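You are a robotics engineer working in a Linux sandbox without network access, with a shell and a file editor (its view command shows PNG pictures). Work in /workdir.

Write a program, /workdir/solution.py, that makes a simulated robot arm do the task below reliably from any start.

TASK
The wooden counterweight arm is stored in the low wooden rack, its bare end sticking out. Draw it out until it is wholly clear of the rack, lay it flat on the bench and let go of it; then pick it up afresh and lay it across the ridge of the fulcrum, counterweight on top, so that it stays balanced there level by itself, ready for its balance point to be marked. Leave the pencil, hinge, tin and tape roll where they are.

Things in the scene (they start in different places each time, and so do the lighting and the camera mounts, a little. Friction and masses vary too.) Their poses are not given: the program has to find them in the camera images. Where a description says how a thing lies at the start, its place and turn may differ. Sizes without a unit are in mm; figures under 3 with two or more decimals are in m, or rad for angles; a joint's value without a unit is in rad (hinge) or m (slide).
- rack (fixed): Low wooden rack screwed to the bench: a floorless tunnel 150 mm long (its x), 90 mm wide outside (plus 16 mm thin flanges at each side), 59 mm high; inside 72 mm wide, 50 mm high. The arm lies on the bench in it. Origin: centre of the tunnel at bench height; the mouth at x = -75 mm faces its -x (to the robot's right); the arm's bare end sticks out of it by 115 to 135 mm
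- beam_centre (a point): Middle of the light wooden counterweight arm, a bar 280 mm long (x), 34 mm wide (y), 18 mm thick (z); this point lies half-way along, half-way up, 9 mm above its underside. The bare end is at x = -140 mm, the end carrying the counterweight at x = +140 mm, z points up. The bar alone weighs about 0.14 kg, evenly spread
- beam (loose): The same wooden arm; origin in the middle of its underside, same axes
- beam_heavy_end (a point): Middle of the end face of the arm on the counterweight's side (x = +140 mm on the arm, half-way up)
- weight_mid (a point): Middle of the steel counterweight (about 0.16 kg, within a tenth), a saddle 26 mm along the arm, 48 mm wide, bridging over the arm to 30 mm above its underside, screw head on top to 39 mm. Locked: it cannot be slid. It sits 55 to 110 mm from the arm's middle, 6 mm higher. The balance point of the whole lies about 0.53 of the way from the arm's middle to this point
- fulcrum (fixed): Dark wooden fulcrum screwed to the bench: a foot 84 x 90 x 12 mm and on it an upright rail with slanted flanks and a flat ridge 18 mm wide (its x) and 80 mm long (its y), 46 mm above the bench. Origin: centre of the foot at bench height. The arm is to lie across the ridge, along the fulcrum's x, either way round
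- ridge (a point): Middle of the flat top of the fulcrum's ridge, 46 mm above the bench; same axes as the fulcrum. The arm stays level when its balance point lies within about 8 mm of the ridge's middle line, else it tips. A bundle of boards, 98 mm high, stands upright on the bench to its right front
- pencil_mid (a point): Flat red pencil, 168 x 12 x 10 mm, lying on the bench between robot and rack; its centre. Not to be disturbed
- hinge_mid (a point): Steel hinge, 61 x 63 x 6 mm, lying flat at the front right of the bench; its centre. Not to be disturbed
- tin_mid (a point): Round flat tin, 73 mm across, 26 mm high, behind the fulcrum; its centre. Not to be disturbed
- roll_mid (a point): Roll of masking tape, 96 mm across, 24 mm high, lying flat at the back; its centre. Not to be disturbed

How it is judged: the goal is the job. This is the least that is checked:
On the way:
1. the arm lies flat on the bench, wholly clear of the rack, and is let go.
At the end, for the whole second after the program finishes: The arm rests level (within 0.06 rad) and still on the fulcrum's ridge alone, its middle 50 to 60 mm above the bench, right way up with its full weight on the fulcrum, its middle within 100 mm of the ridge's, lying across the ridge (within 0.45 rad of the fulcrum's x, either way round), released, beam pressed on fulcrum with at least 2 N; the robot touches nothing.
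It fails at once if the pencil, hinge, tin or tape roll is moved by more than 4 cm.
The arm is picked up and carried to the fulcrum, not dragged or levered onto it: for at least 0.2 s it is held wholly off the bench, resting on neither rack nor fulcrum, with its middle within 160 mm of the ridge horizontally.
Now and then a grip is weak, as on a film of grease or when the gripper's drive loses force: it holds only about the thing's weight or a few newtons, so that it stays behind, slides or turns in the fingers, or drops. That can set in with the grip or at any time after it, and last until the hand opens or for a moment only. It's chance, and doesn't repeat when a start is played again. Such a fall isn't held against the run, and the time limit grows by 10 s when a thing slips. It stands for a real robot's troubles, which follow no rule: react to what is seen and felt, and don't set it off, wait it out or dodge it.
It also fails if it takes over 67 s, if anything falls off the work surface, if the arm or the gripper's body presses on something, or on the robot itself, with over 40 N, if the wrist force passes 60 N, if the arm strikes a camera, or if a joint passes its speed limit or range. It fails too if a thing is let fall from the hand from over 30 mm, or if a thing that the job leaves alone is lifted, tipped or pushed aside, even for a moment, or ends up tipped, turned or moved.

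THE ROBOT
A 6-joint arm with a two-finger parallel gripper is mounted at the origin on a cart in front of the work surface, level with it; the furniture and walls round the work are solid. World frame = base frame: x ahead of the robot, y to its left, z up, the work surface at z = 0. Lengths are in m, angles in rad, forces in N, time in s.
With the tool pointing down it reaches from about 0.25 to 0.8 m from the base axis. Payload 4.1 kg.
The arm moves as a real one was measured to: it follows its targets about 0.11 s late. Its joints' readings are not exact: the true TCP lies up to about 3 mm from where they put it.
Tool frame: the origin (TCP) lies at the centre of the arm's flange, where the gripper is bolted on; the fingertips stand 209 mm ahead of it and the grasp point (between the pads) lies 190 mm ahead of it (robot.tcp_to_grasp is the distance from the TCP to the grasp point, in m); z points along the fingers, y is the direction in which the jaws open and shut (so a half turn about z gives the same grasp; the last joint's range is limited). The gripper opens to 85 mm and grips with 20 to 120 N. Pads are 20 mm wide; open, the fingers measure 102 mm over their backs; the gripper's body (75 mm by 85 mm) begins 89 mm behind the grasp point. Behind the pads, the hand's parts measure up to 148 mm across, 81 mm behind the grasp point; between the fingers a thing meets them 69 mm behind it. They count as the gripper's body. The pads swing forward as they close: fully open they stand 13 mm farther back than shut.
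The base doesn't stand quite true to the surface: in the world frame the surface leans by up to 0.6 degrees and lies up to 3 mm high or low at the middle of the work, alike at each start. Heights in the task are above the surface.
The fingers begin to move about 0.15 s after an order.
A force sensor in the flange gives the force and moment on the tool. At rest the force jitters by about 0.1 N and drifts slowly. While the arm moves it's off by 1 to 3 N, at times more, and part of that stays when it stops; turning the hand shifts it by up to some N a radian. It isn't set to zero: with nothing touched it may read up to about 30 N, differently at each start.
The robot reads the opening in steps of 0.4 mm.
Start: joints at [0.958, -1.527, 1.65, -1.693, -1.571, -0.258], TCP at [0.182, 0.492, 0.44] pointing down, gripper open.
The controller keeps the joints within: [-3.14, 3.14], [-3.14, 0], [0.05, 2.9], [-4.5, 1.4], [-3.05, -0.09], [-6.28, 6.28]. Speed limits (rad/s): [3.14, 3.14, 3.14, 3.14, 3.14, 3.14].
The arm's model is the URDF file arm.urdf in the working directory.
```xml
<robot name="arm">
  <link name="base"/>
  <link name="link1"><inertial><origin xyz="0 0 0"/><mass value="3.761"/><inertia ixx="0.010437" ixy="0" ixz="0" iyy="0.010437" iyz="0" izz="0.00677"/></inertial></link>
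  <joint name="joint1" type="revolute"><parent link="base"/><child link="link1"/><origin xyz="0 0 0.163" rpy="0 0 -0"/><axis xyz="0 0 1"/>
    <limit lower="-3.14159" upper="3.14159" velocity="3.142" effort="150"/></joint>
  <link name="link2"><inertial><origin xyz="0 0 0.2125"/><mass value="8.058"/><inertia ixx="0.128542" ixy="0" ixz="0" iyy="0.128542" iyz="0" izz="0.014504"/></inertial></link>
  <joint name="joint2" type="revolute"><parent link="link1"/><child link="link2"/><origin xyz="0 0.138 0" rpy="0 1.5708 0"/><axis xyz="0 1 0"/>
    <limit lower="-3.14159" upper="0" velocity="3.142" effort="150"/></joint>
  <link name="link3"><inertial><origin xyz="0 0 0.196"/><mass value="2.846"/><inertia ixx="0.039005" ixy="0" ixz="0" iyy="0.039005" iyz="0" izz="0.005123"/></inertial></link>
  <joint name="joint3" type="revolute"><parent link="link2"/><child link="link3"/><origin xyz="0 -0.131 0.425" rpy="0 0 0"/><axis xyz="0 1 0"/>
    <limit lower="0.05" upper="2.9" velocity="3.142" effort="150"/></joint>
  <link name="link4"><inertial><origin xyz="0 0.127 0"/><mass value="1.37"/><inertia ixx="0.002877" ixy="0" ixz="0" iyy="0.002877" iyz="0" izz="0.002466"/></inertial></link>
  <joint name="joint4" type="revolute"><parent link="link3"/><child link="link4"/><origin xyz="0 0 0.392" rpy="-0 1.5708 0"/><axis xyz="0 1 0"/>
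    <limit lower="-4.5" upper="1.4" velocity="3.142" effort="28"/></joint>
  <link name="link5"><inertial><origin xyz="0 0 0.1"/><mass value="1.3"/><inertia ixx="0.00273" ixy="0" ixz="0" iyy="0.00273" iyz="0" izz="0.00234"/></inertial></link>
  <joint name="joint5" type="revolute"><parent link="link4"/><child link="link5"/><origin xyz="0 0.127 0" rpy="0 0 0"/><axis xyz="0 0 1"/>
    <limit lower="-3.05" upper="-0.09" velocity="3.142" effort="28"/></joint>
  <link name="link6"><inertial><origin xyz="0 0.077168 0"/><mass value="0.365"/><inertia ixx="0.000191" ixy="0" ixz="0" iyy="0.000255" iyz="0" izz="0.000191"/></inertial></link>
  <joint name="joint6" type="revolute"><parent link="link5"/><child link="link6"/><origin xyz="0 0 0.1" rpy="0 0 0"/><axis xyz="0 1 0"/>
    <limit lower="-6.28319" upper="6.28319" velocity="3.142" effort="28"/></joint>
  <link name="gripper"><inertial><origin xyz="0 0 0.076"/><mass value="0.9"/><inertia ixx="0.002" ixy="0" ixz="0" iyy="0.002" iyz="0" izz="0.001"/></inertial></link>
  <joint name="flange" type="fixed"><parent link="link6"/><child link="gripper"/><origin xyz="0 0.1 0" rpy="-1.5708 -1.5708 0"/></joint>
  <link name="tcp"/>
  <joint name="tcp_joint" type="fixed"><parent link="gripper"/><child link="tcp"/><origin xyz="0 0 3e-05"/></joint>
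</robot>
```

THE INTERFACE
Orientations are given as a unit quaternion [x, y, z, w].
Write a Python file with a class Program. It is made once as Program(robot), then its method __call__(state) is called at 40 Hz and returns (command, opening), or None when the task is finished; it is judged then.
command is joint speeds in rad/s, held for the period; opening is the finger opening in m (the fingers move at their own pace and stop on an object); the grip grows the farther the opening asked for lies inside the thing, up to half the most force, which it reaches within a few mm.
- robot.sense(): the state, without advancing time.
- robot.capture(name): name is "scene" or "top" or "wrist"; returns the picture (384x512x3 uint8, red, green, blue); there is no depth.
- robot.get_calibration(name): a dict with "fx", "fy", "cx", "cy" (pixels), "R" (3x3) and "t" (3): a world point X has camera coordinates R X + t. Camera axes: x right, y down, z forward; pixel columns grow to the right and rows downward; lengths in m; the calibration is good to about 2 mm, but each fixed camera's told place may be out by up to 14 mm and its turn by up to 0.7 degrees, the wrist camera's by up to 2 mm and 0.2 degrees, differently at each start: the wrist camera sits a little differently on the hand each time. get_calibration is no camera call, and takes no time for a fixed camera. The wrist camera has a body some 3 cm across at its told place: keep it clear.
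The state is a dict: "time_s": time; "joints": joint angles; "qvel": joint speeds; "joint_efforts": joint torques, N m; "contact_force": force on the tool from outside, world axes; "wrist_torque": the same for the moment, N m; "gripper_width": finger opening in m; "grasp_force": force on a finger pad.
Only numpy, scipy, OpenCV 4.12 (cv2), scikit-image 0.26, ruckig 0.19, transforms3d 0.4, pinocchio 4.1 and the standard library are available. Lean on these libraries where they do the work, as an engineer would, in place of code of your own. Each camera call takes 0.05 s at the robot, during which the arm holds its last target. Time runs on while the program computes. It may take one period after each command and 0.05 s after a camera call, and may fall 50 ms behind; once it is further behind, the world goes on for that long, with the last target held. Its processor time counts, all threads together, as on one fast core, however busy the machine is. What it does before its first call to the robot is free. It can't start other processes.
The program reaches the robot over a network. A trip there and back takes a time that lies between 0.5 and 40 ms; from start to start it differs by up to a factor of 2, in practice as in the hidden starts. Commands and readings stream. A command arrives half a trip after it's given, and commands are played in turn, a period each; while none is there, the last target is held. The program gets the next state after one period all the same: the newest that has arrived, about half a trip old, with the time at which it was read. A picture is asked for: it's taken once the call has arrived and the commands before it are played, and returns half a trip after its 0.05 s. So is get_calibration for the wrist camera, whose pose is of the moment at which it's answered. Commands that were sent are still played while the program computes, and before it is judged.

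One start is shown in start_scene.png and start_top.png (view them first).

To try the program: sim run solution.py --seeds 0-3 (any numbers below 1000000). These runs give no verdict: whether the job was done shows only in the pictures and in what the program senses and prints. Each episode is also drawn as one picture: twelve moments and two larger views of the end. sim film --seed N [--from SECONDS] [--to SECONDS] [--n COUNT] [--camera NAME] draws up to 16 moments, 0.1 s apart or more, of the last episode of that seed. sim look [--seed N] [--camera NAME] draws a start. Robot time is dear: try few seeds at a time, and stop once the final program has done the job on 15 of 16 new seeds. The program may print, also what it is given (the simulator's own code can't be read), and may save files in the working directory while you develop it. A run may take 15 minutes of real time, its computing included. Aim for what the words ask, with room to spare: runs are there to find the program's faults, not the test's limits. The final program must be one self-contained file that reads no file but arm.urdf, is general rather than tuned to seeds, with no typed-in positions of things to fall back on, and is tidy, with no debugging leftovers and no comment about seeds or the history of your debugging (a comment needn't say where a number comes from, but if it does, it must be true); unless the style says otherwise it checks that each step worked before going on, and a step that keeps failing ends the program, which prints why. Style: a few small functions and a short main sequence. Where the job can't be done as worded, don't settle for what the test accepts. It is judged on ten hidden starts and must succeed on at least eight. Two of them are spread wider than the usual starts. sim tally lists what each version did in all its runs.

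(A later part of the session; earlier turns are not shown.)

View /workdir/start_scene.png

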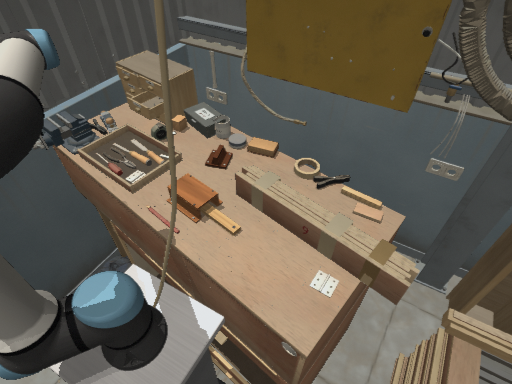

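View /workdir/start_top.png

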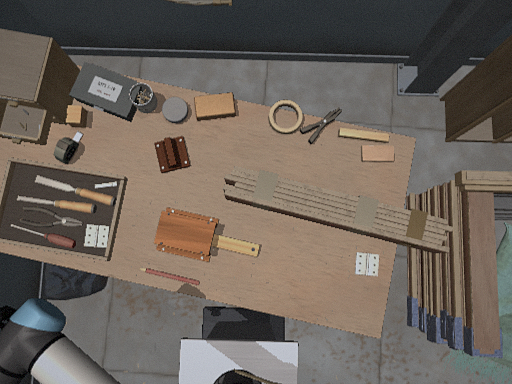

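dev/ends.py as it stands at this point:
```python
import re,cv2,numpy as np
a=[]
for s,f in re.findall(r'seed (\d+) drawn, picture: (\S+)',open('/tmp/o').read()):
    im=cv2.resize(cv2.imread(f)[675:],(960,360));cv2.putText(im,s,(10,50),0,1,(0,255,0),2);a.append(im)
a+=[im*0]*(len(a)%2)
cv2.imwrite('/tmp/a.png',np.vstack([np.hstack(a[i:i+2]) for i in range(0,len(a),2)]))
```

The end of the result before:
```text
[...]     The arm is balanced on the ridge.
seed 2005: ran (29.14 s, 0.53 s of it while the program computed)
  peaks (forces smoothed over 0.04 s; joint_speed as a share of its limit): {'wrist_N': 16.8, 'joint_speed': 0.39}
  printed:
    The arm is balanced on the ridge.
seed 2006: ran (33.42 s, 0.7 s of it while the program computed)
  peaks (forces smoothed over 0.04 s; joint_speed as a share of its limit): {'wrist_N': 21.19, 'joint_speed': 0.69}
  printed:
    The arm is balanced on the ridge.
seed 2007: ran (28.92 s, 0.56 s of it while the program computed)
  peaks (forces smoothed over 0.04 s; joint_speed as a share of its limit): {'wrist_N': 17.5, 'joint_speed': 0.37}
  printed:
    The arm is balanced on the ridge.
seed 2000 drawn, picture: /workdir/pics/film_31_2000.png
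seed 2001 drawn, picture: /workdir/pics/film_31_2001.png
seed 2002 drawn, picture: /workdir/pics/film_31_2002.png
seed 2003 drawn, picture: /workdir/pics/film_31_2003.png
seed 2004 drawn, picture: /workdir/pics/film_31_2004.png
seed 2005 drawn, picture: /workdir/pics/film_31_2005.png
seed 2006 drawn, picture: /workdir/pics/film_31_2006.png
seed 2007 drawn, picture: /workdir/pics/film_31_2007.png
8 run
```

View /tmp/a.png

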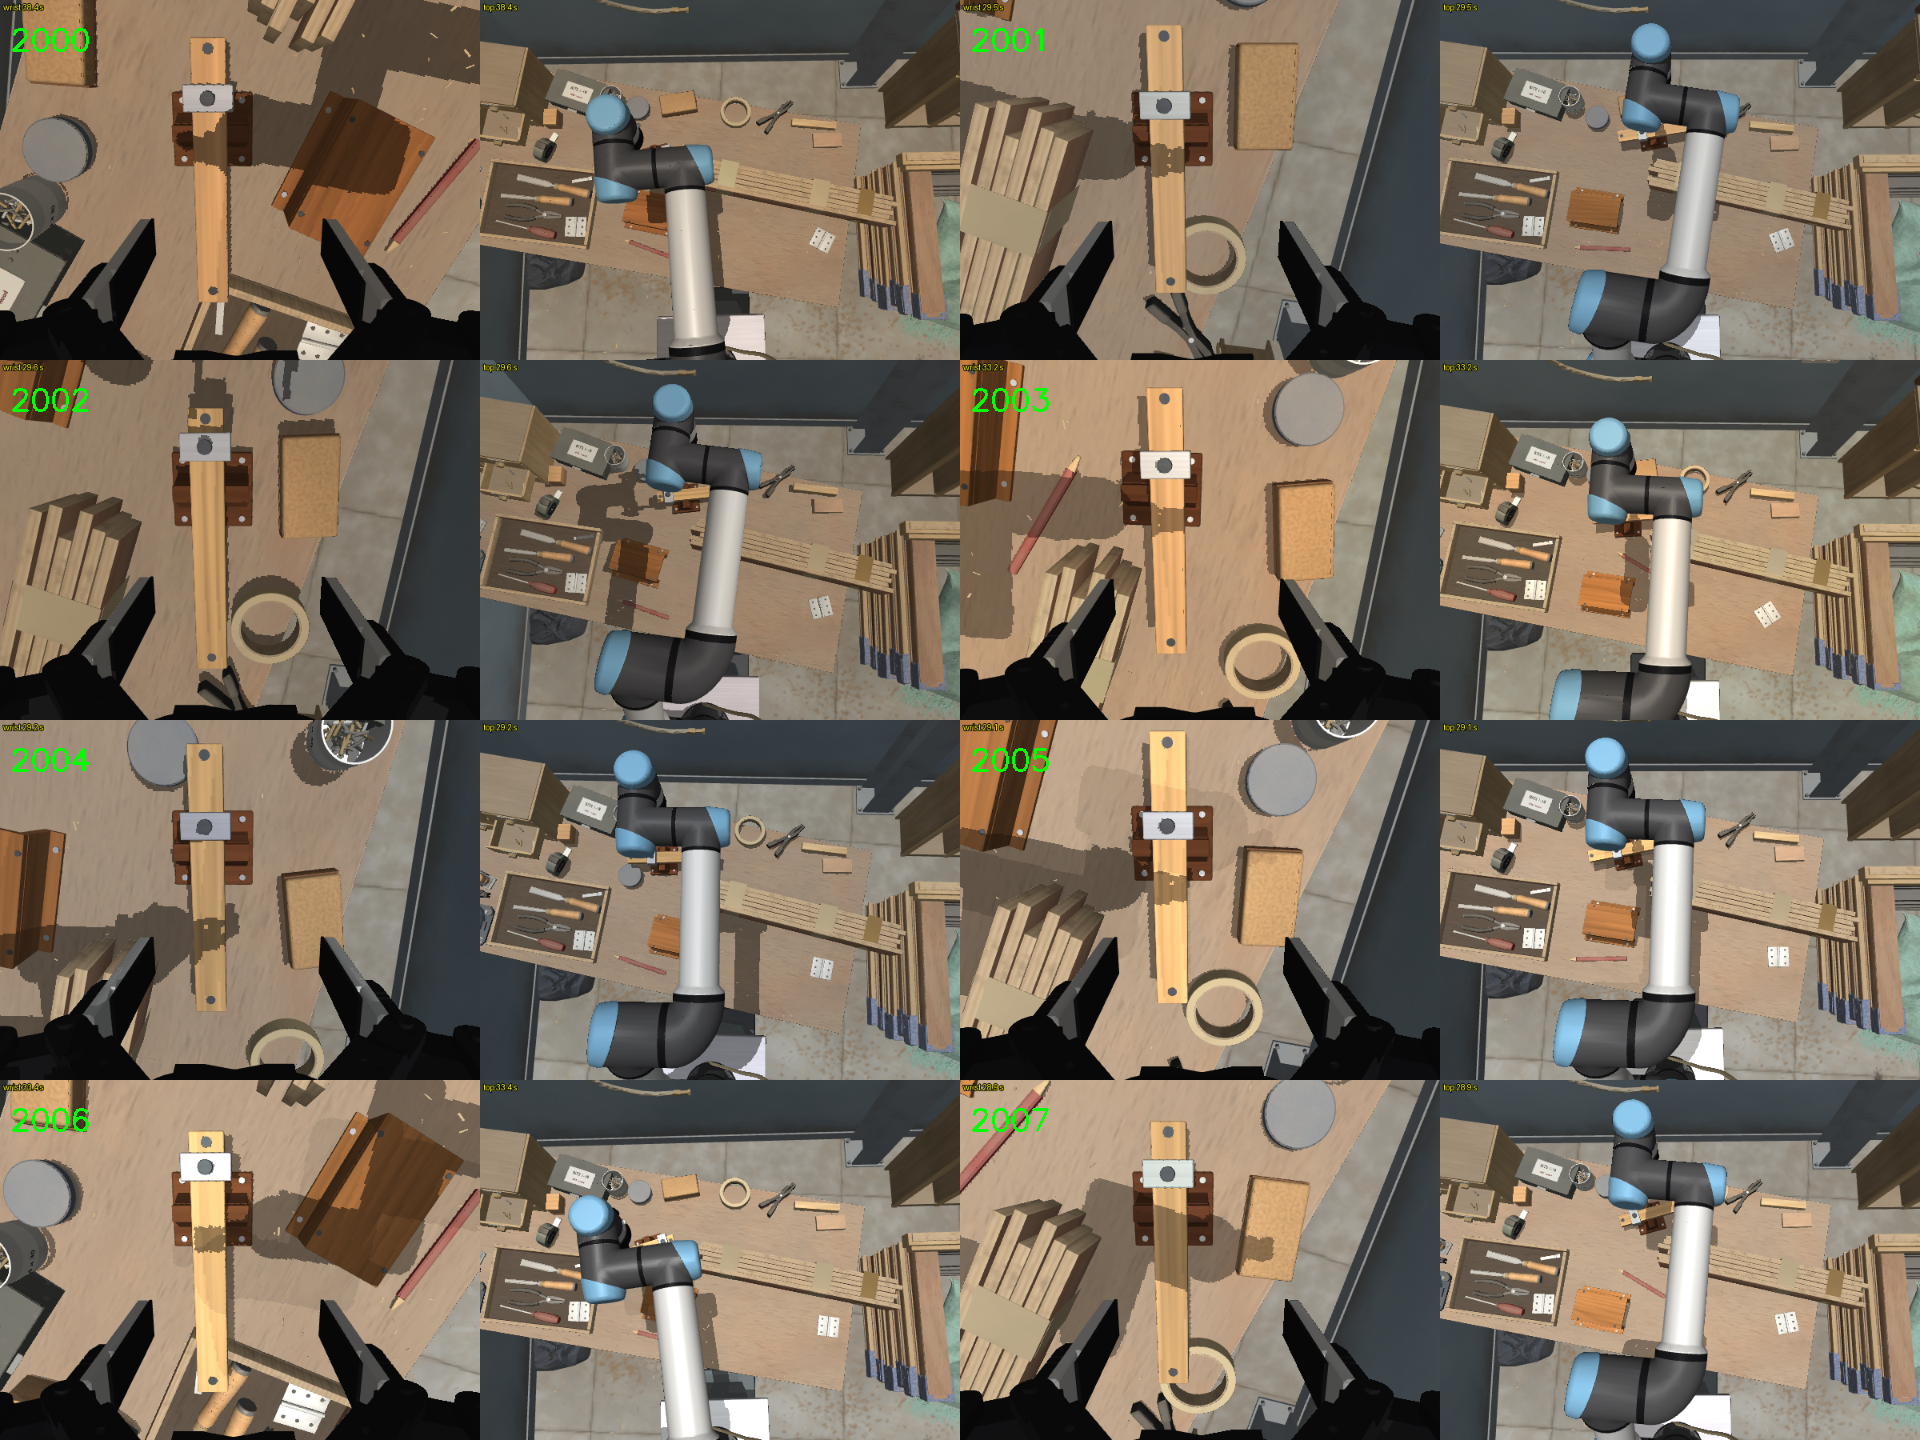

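```bash
cd /workdir; sim run solution.py --seeds 2008-2015 | tee /tmp/o | grep -v drawn; python3 dev/ends.py; sim tally
```

View /tmp/a.png

View /workdir/pics/film_31_2000.png

```text
seed 2008: ran (29.08 s, 0.62 s of it while the program computed)
  peaks (forces smoothed over 0.04 s; joint_speed as a share of its limit): {'wrist_N': 19.77, 'joint_speed': 0.37}
  printed:
    The arm is balanced on the ridge.
seed 2009: ran (29.05 s, 0.62 s of it while the program computed)
  peaks (forces smoothed over 0.04 s; joint_speed as a share of its limit): {'wrist_N': 17.06, 'joint_speed': 0.36}
  printed:
    The arm is balanced on the ridge.
seed 2010: ran (29.47 s, 0.59 s of it while the program computed)
  peaks (forces smoothed over 0.04 s; joint_speed as a share of its limit): {'wrist_N': 17.29, 'joint_speed': 0.37}
  printed:
    The arm is balanced on the ridge.
seed 2011: ran (29.45 s, 0.64 s of it while the program computed)
  peaks (forces smoothed over 0.04 s; joint_speed as a share of its limit): {'wrist_N': 17.14, 'joint_speed': 0.38}
  printed:
    The arm is balanced on the ridge.
seed 2012: ran (33.83 s, 0.69 s of it while the program computed)
  peaks (forces smoothed over 0.04 s; joint_speed as a share of its limit): {'wrist_N': 18.27, 'joint_speed': 0.68}
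  printed:
    The arm is balanced on the ridge.
seed 2013: ran (29.32 s, 0.61 s of it while the program computed)
  peaks (forces smoothed over 0.04 s; joint_speed as a share of its limit): {'wrist_N': 14.88, 'joint_speed': 0.37}
  printed:
    The arm is balanced on the ridge.
seed 2014: ran (29.32 s, 0.63 s of it while the program computed)
  peaks (forces smoothed over 0.04 s; joint_speed as a share of its limit): {'wrist_N': 15.66, 'joint_speed': 0.34}
  printed:
    The arm is balanced on the ridge.
seed 2015: ran (33.57 s, 0.71 s of it while the program computed)
  peaks (forces smoothed over 0.04 s; joint_speed as a share of its limit): {'wrist_N': 20.89, 'joint_speed': 0.69}
  printed:
    The arm is balanced on the ridge.
8 run
version 1, dev/probe.py: 1 runs, on seeds 1; peak wrist force 0 N, highest fall 0 mm, largest shift of a thing to be left alone 0 mm
version 2, dev/probe2.py: 2 runs, on seeds 0,23; peak wrist force 46 N, highest fall 0 mm, largest shift of a thing to be left alone 0 mm
version 3, dev/probe3.py: 1 runs, on seeds 1; peak wrist force 2 N, highest fall 0 mm, largest shift of a thing to be left alone 0 mm
version 4, dev/logged.py: 2 runs, on seeds 0-1; peak wrist force 21 N, highest fall 0 mm, largest shift of a thing to be left alone 0 mm
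version 5, dev/logged.py: 4 runs, on seeds 10-11,20,35; peak wrist force 18 N, highest fall 0 mm, largest shift of a thing to be left alone 0 mm
version 6, dev/logged.py: 5 runs, on seeds 35,53,63,77,96; peak wrist force 38 N, highest fall 40 mm, largest shift of a thing to be left alone 0 mm
version 7, dev/logged.py: 6 runs, on seeds 35,77,1000-1003; peak wrist force 19 N, highest fall 0 mm, largest shift of a thing to be left alone 0 mm
version 8, dev/logged.py: 2 runs, on seeds 1,106; peak wrist force 18 N, highest fall 1 mm, largest shift of a thing to be left alone 0 mm
version 9, solution.py as it stands: 16 runs, on seeds 2000-2015; peak wrist force 21 N, highest fall 0 mm, largest shift of a thing to be left alone 0 mm
```

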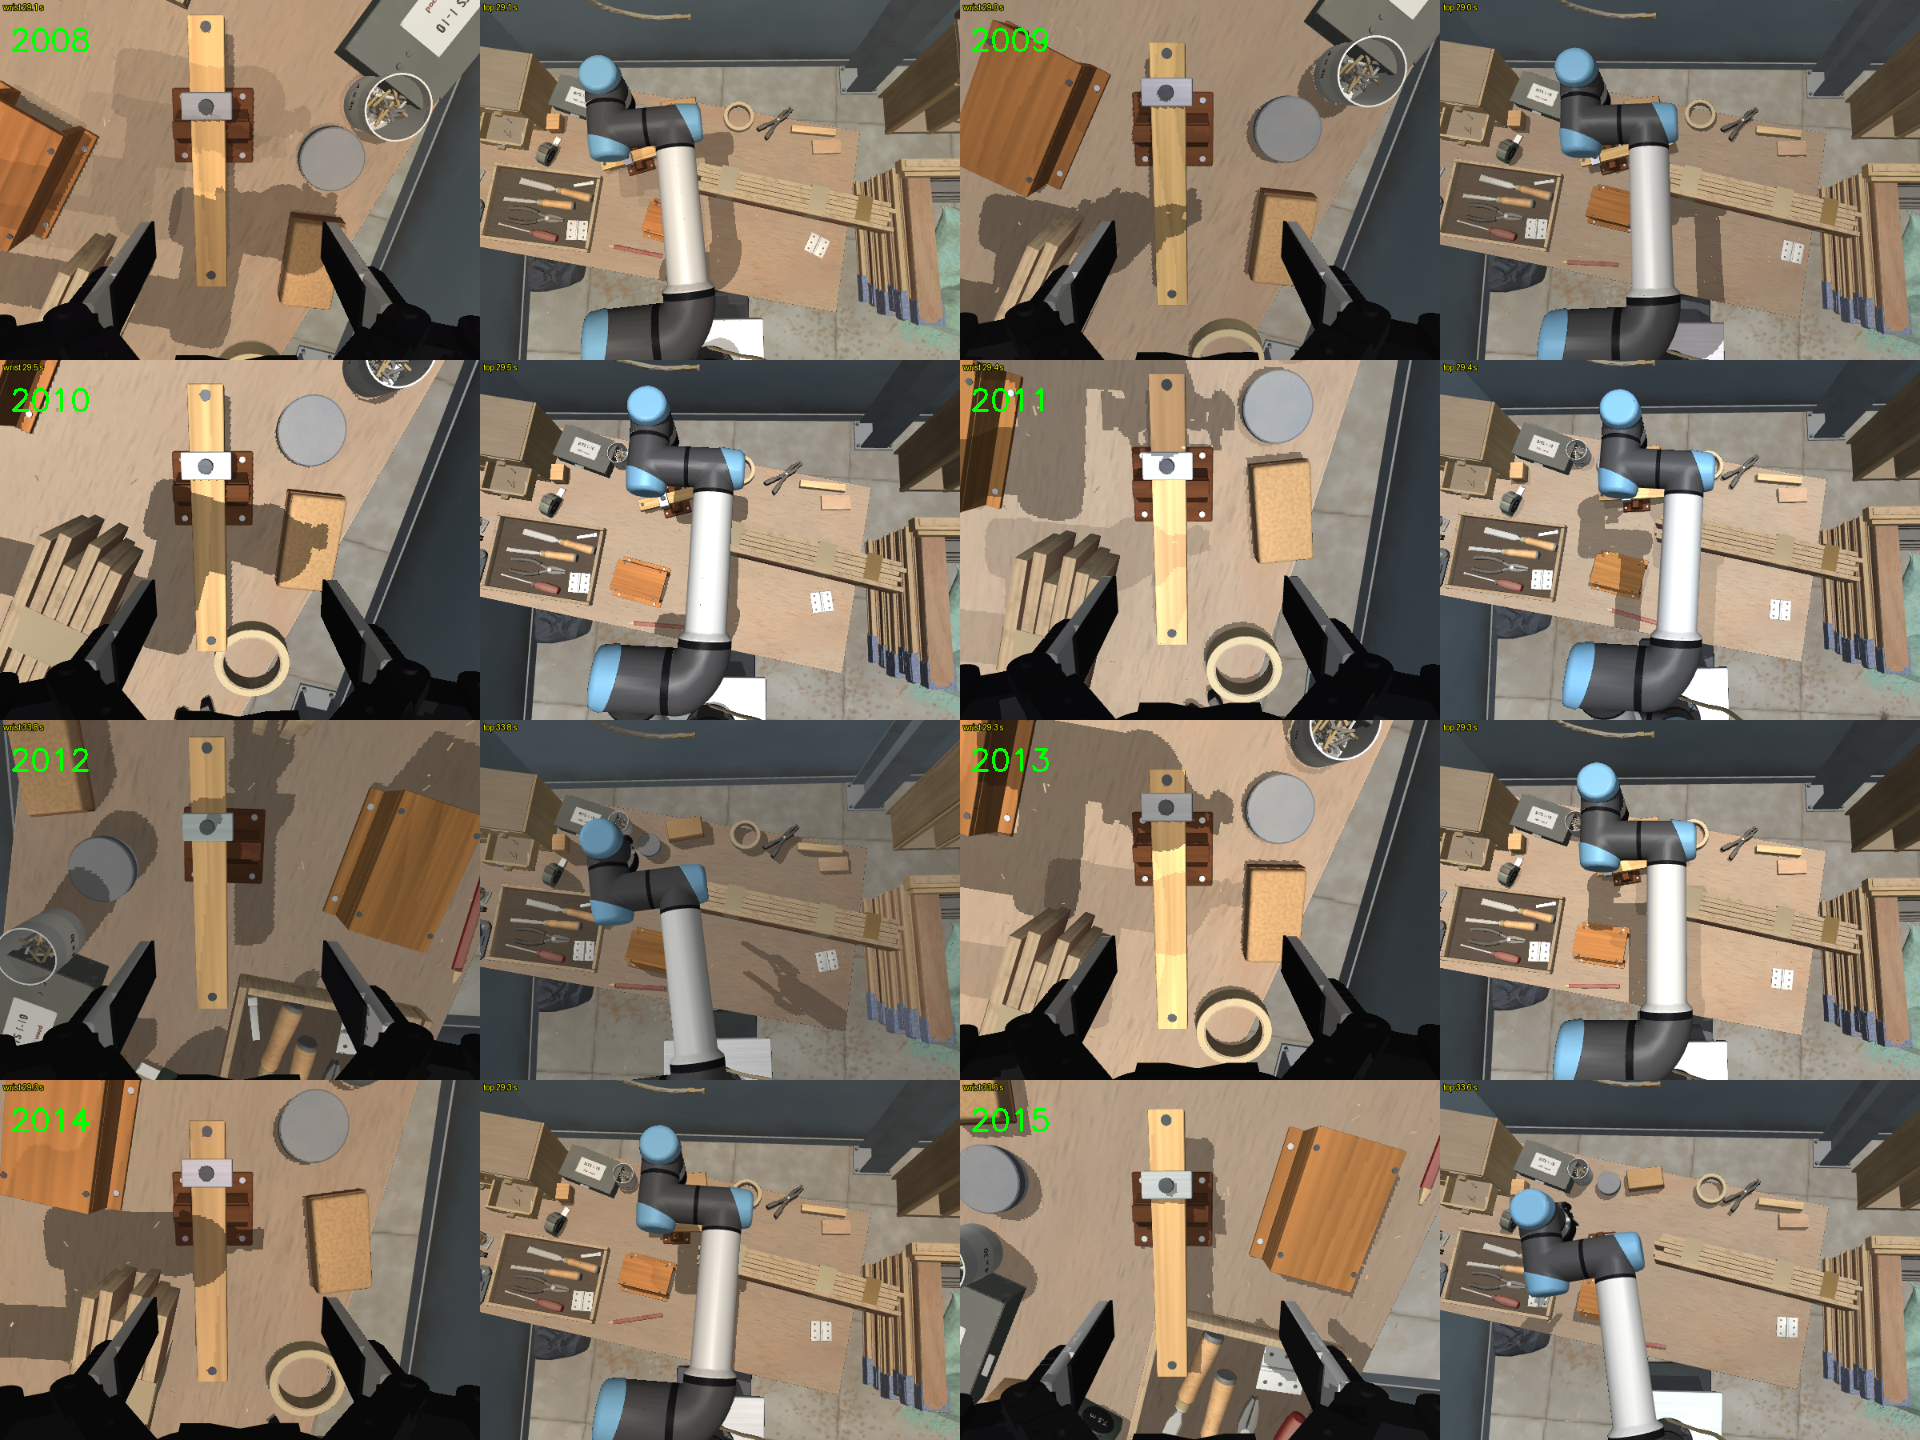

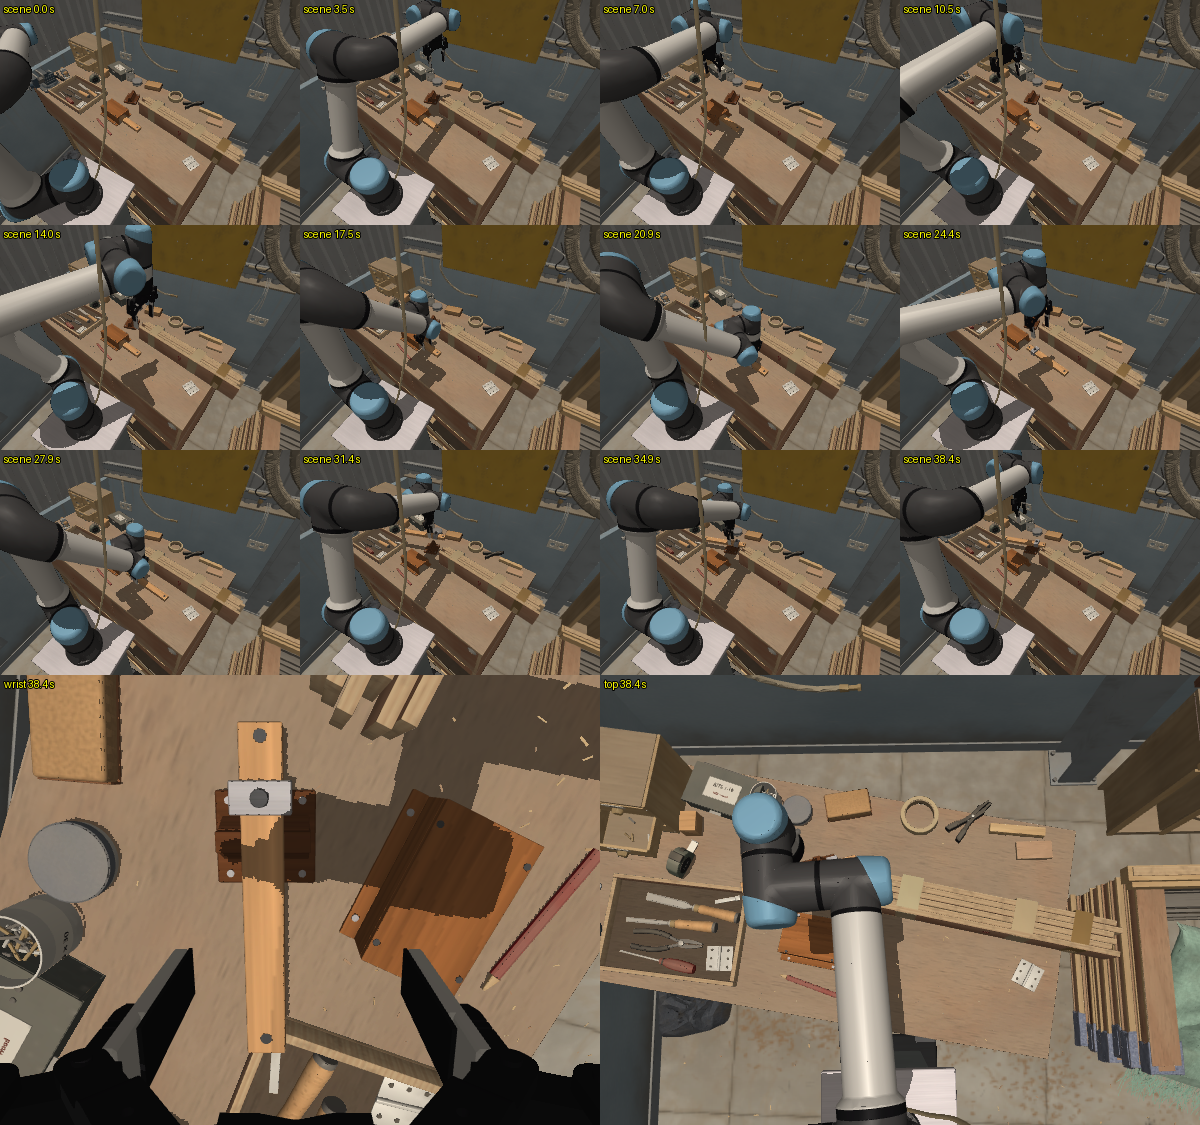

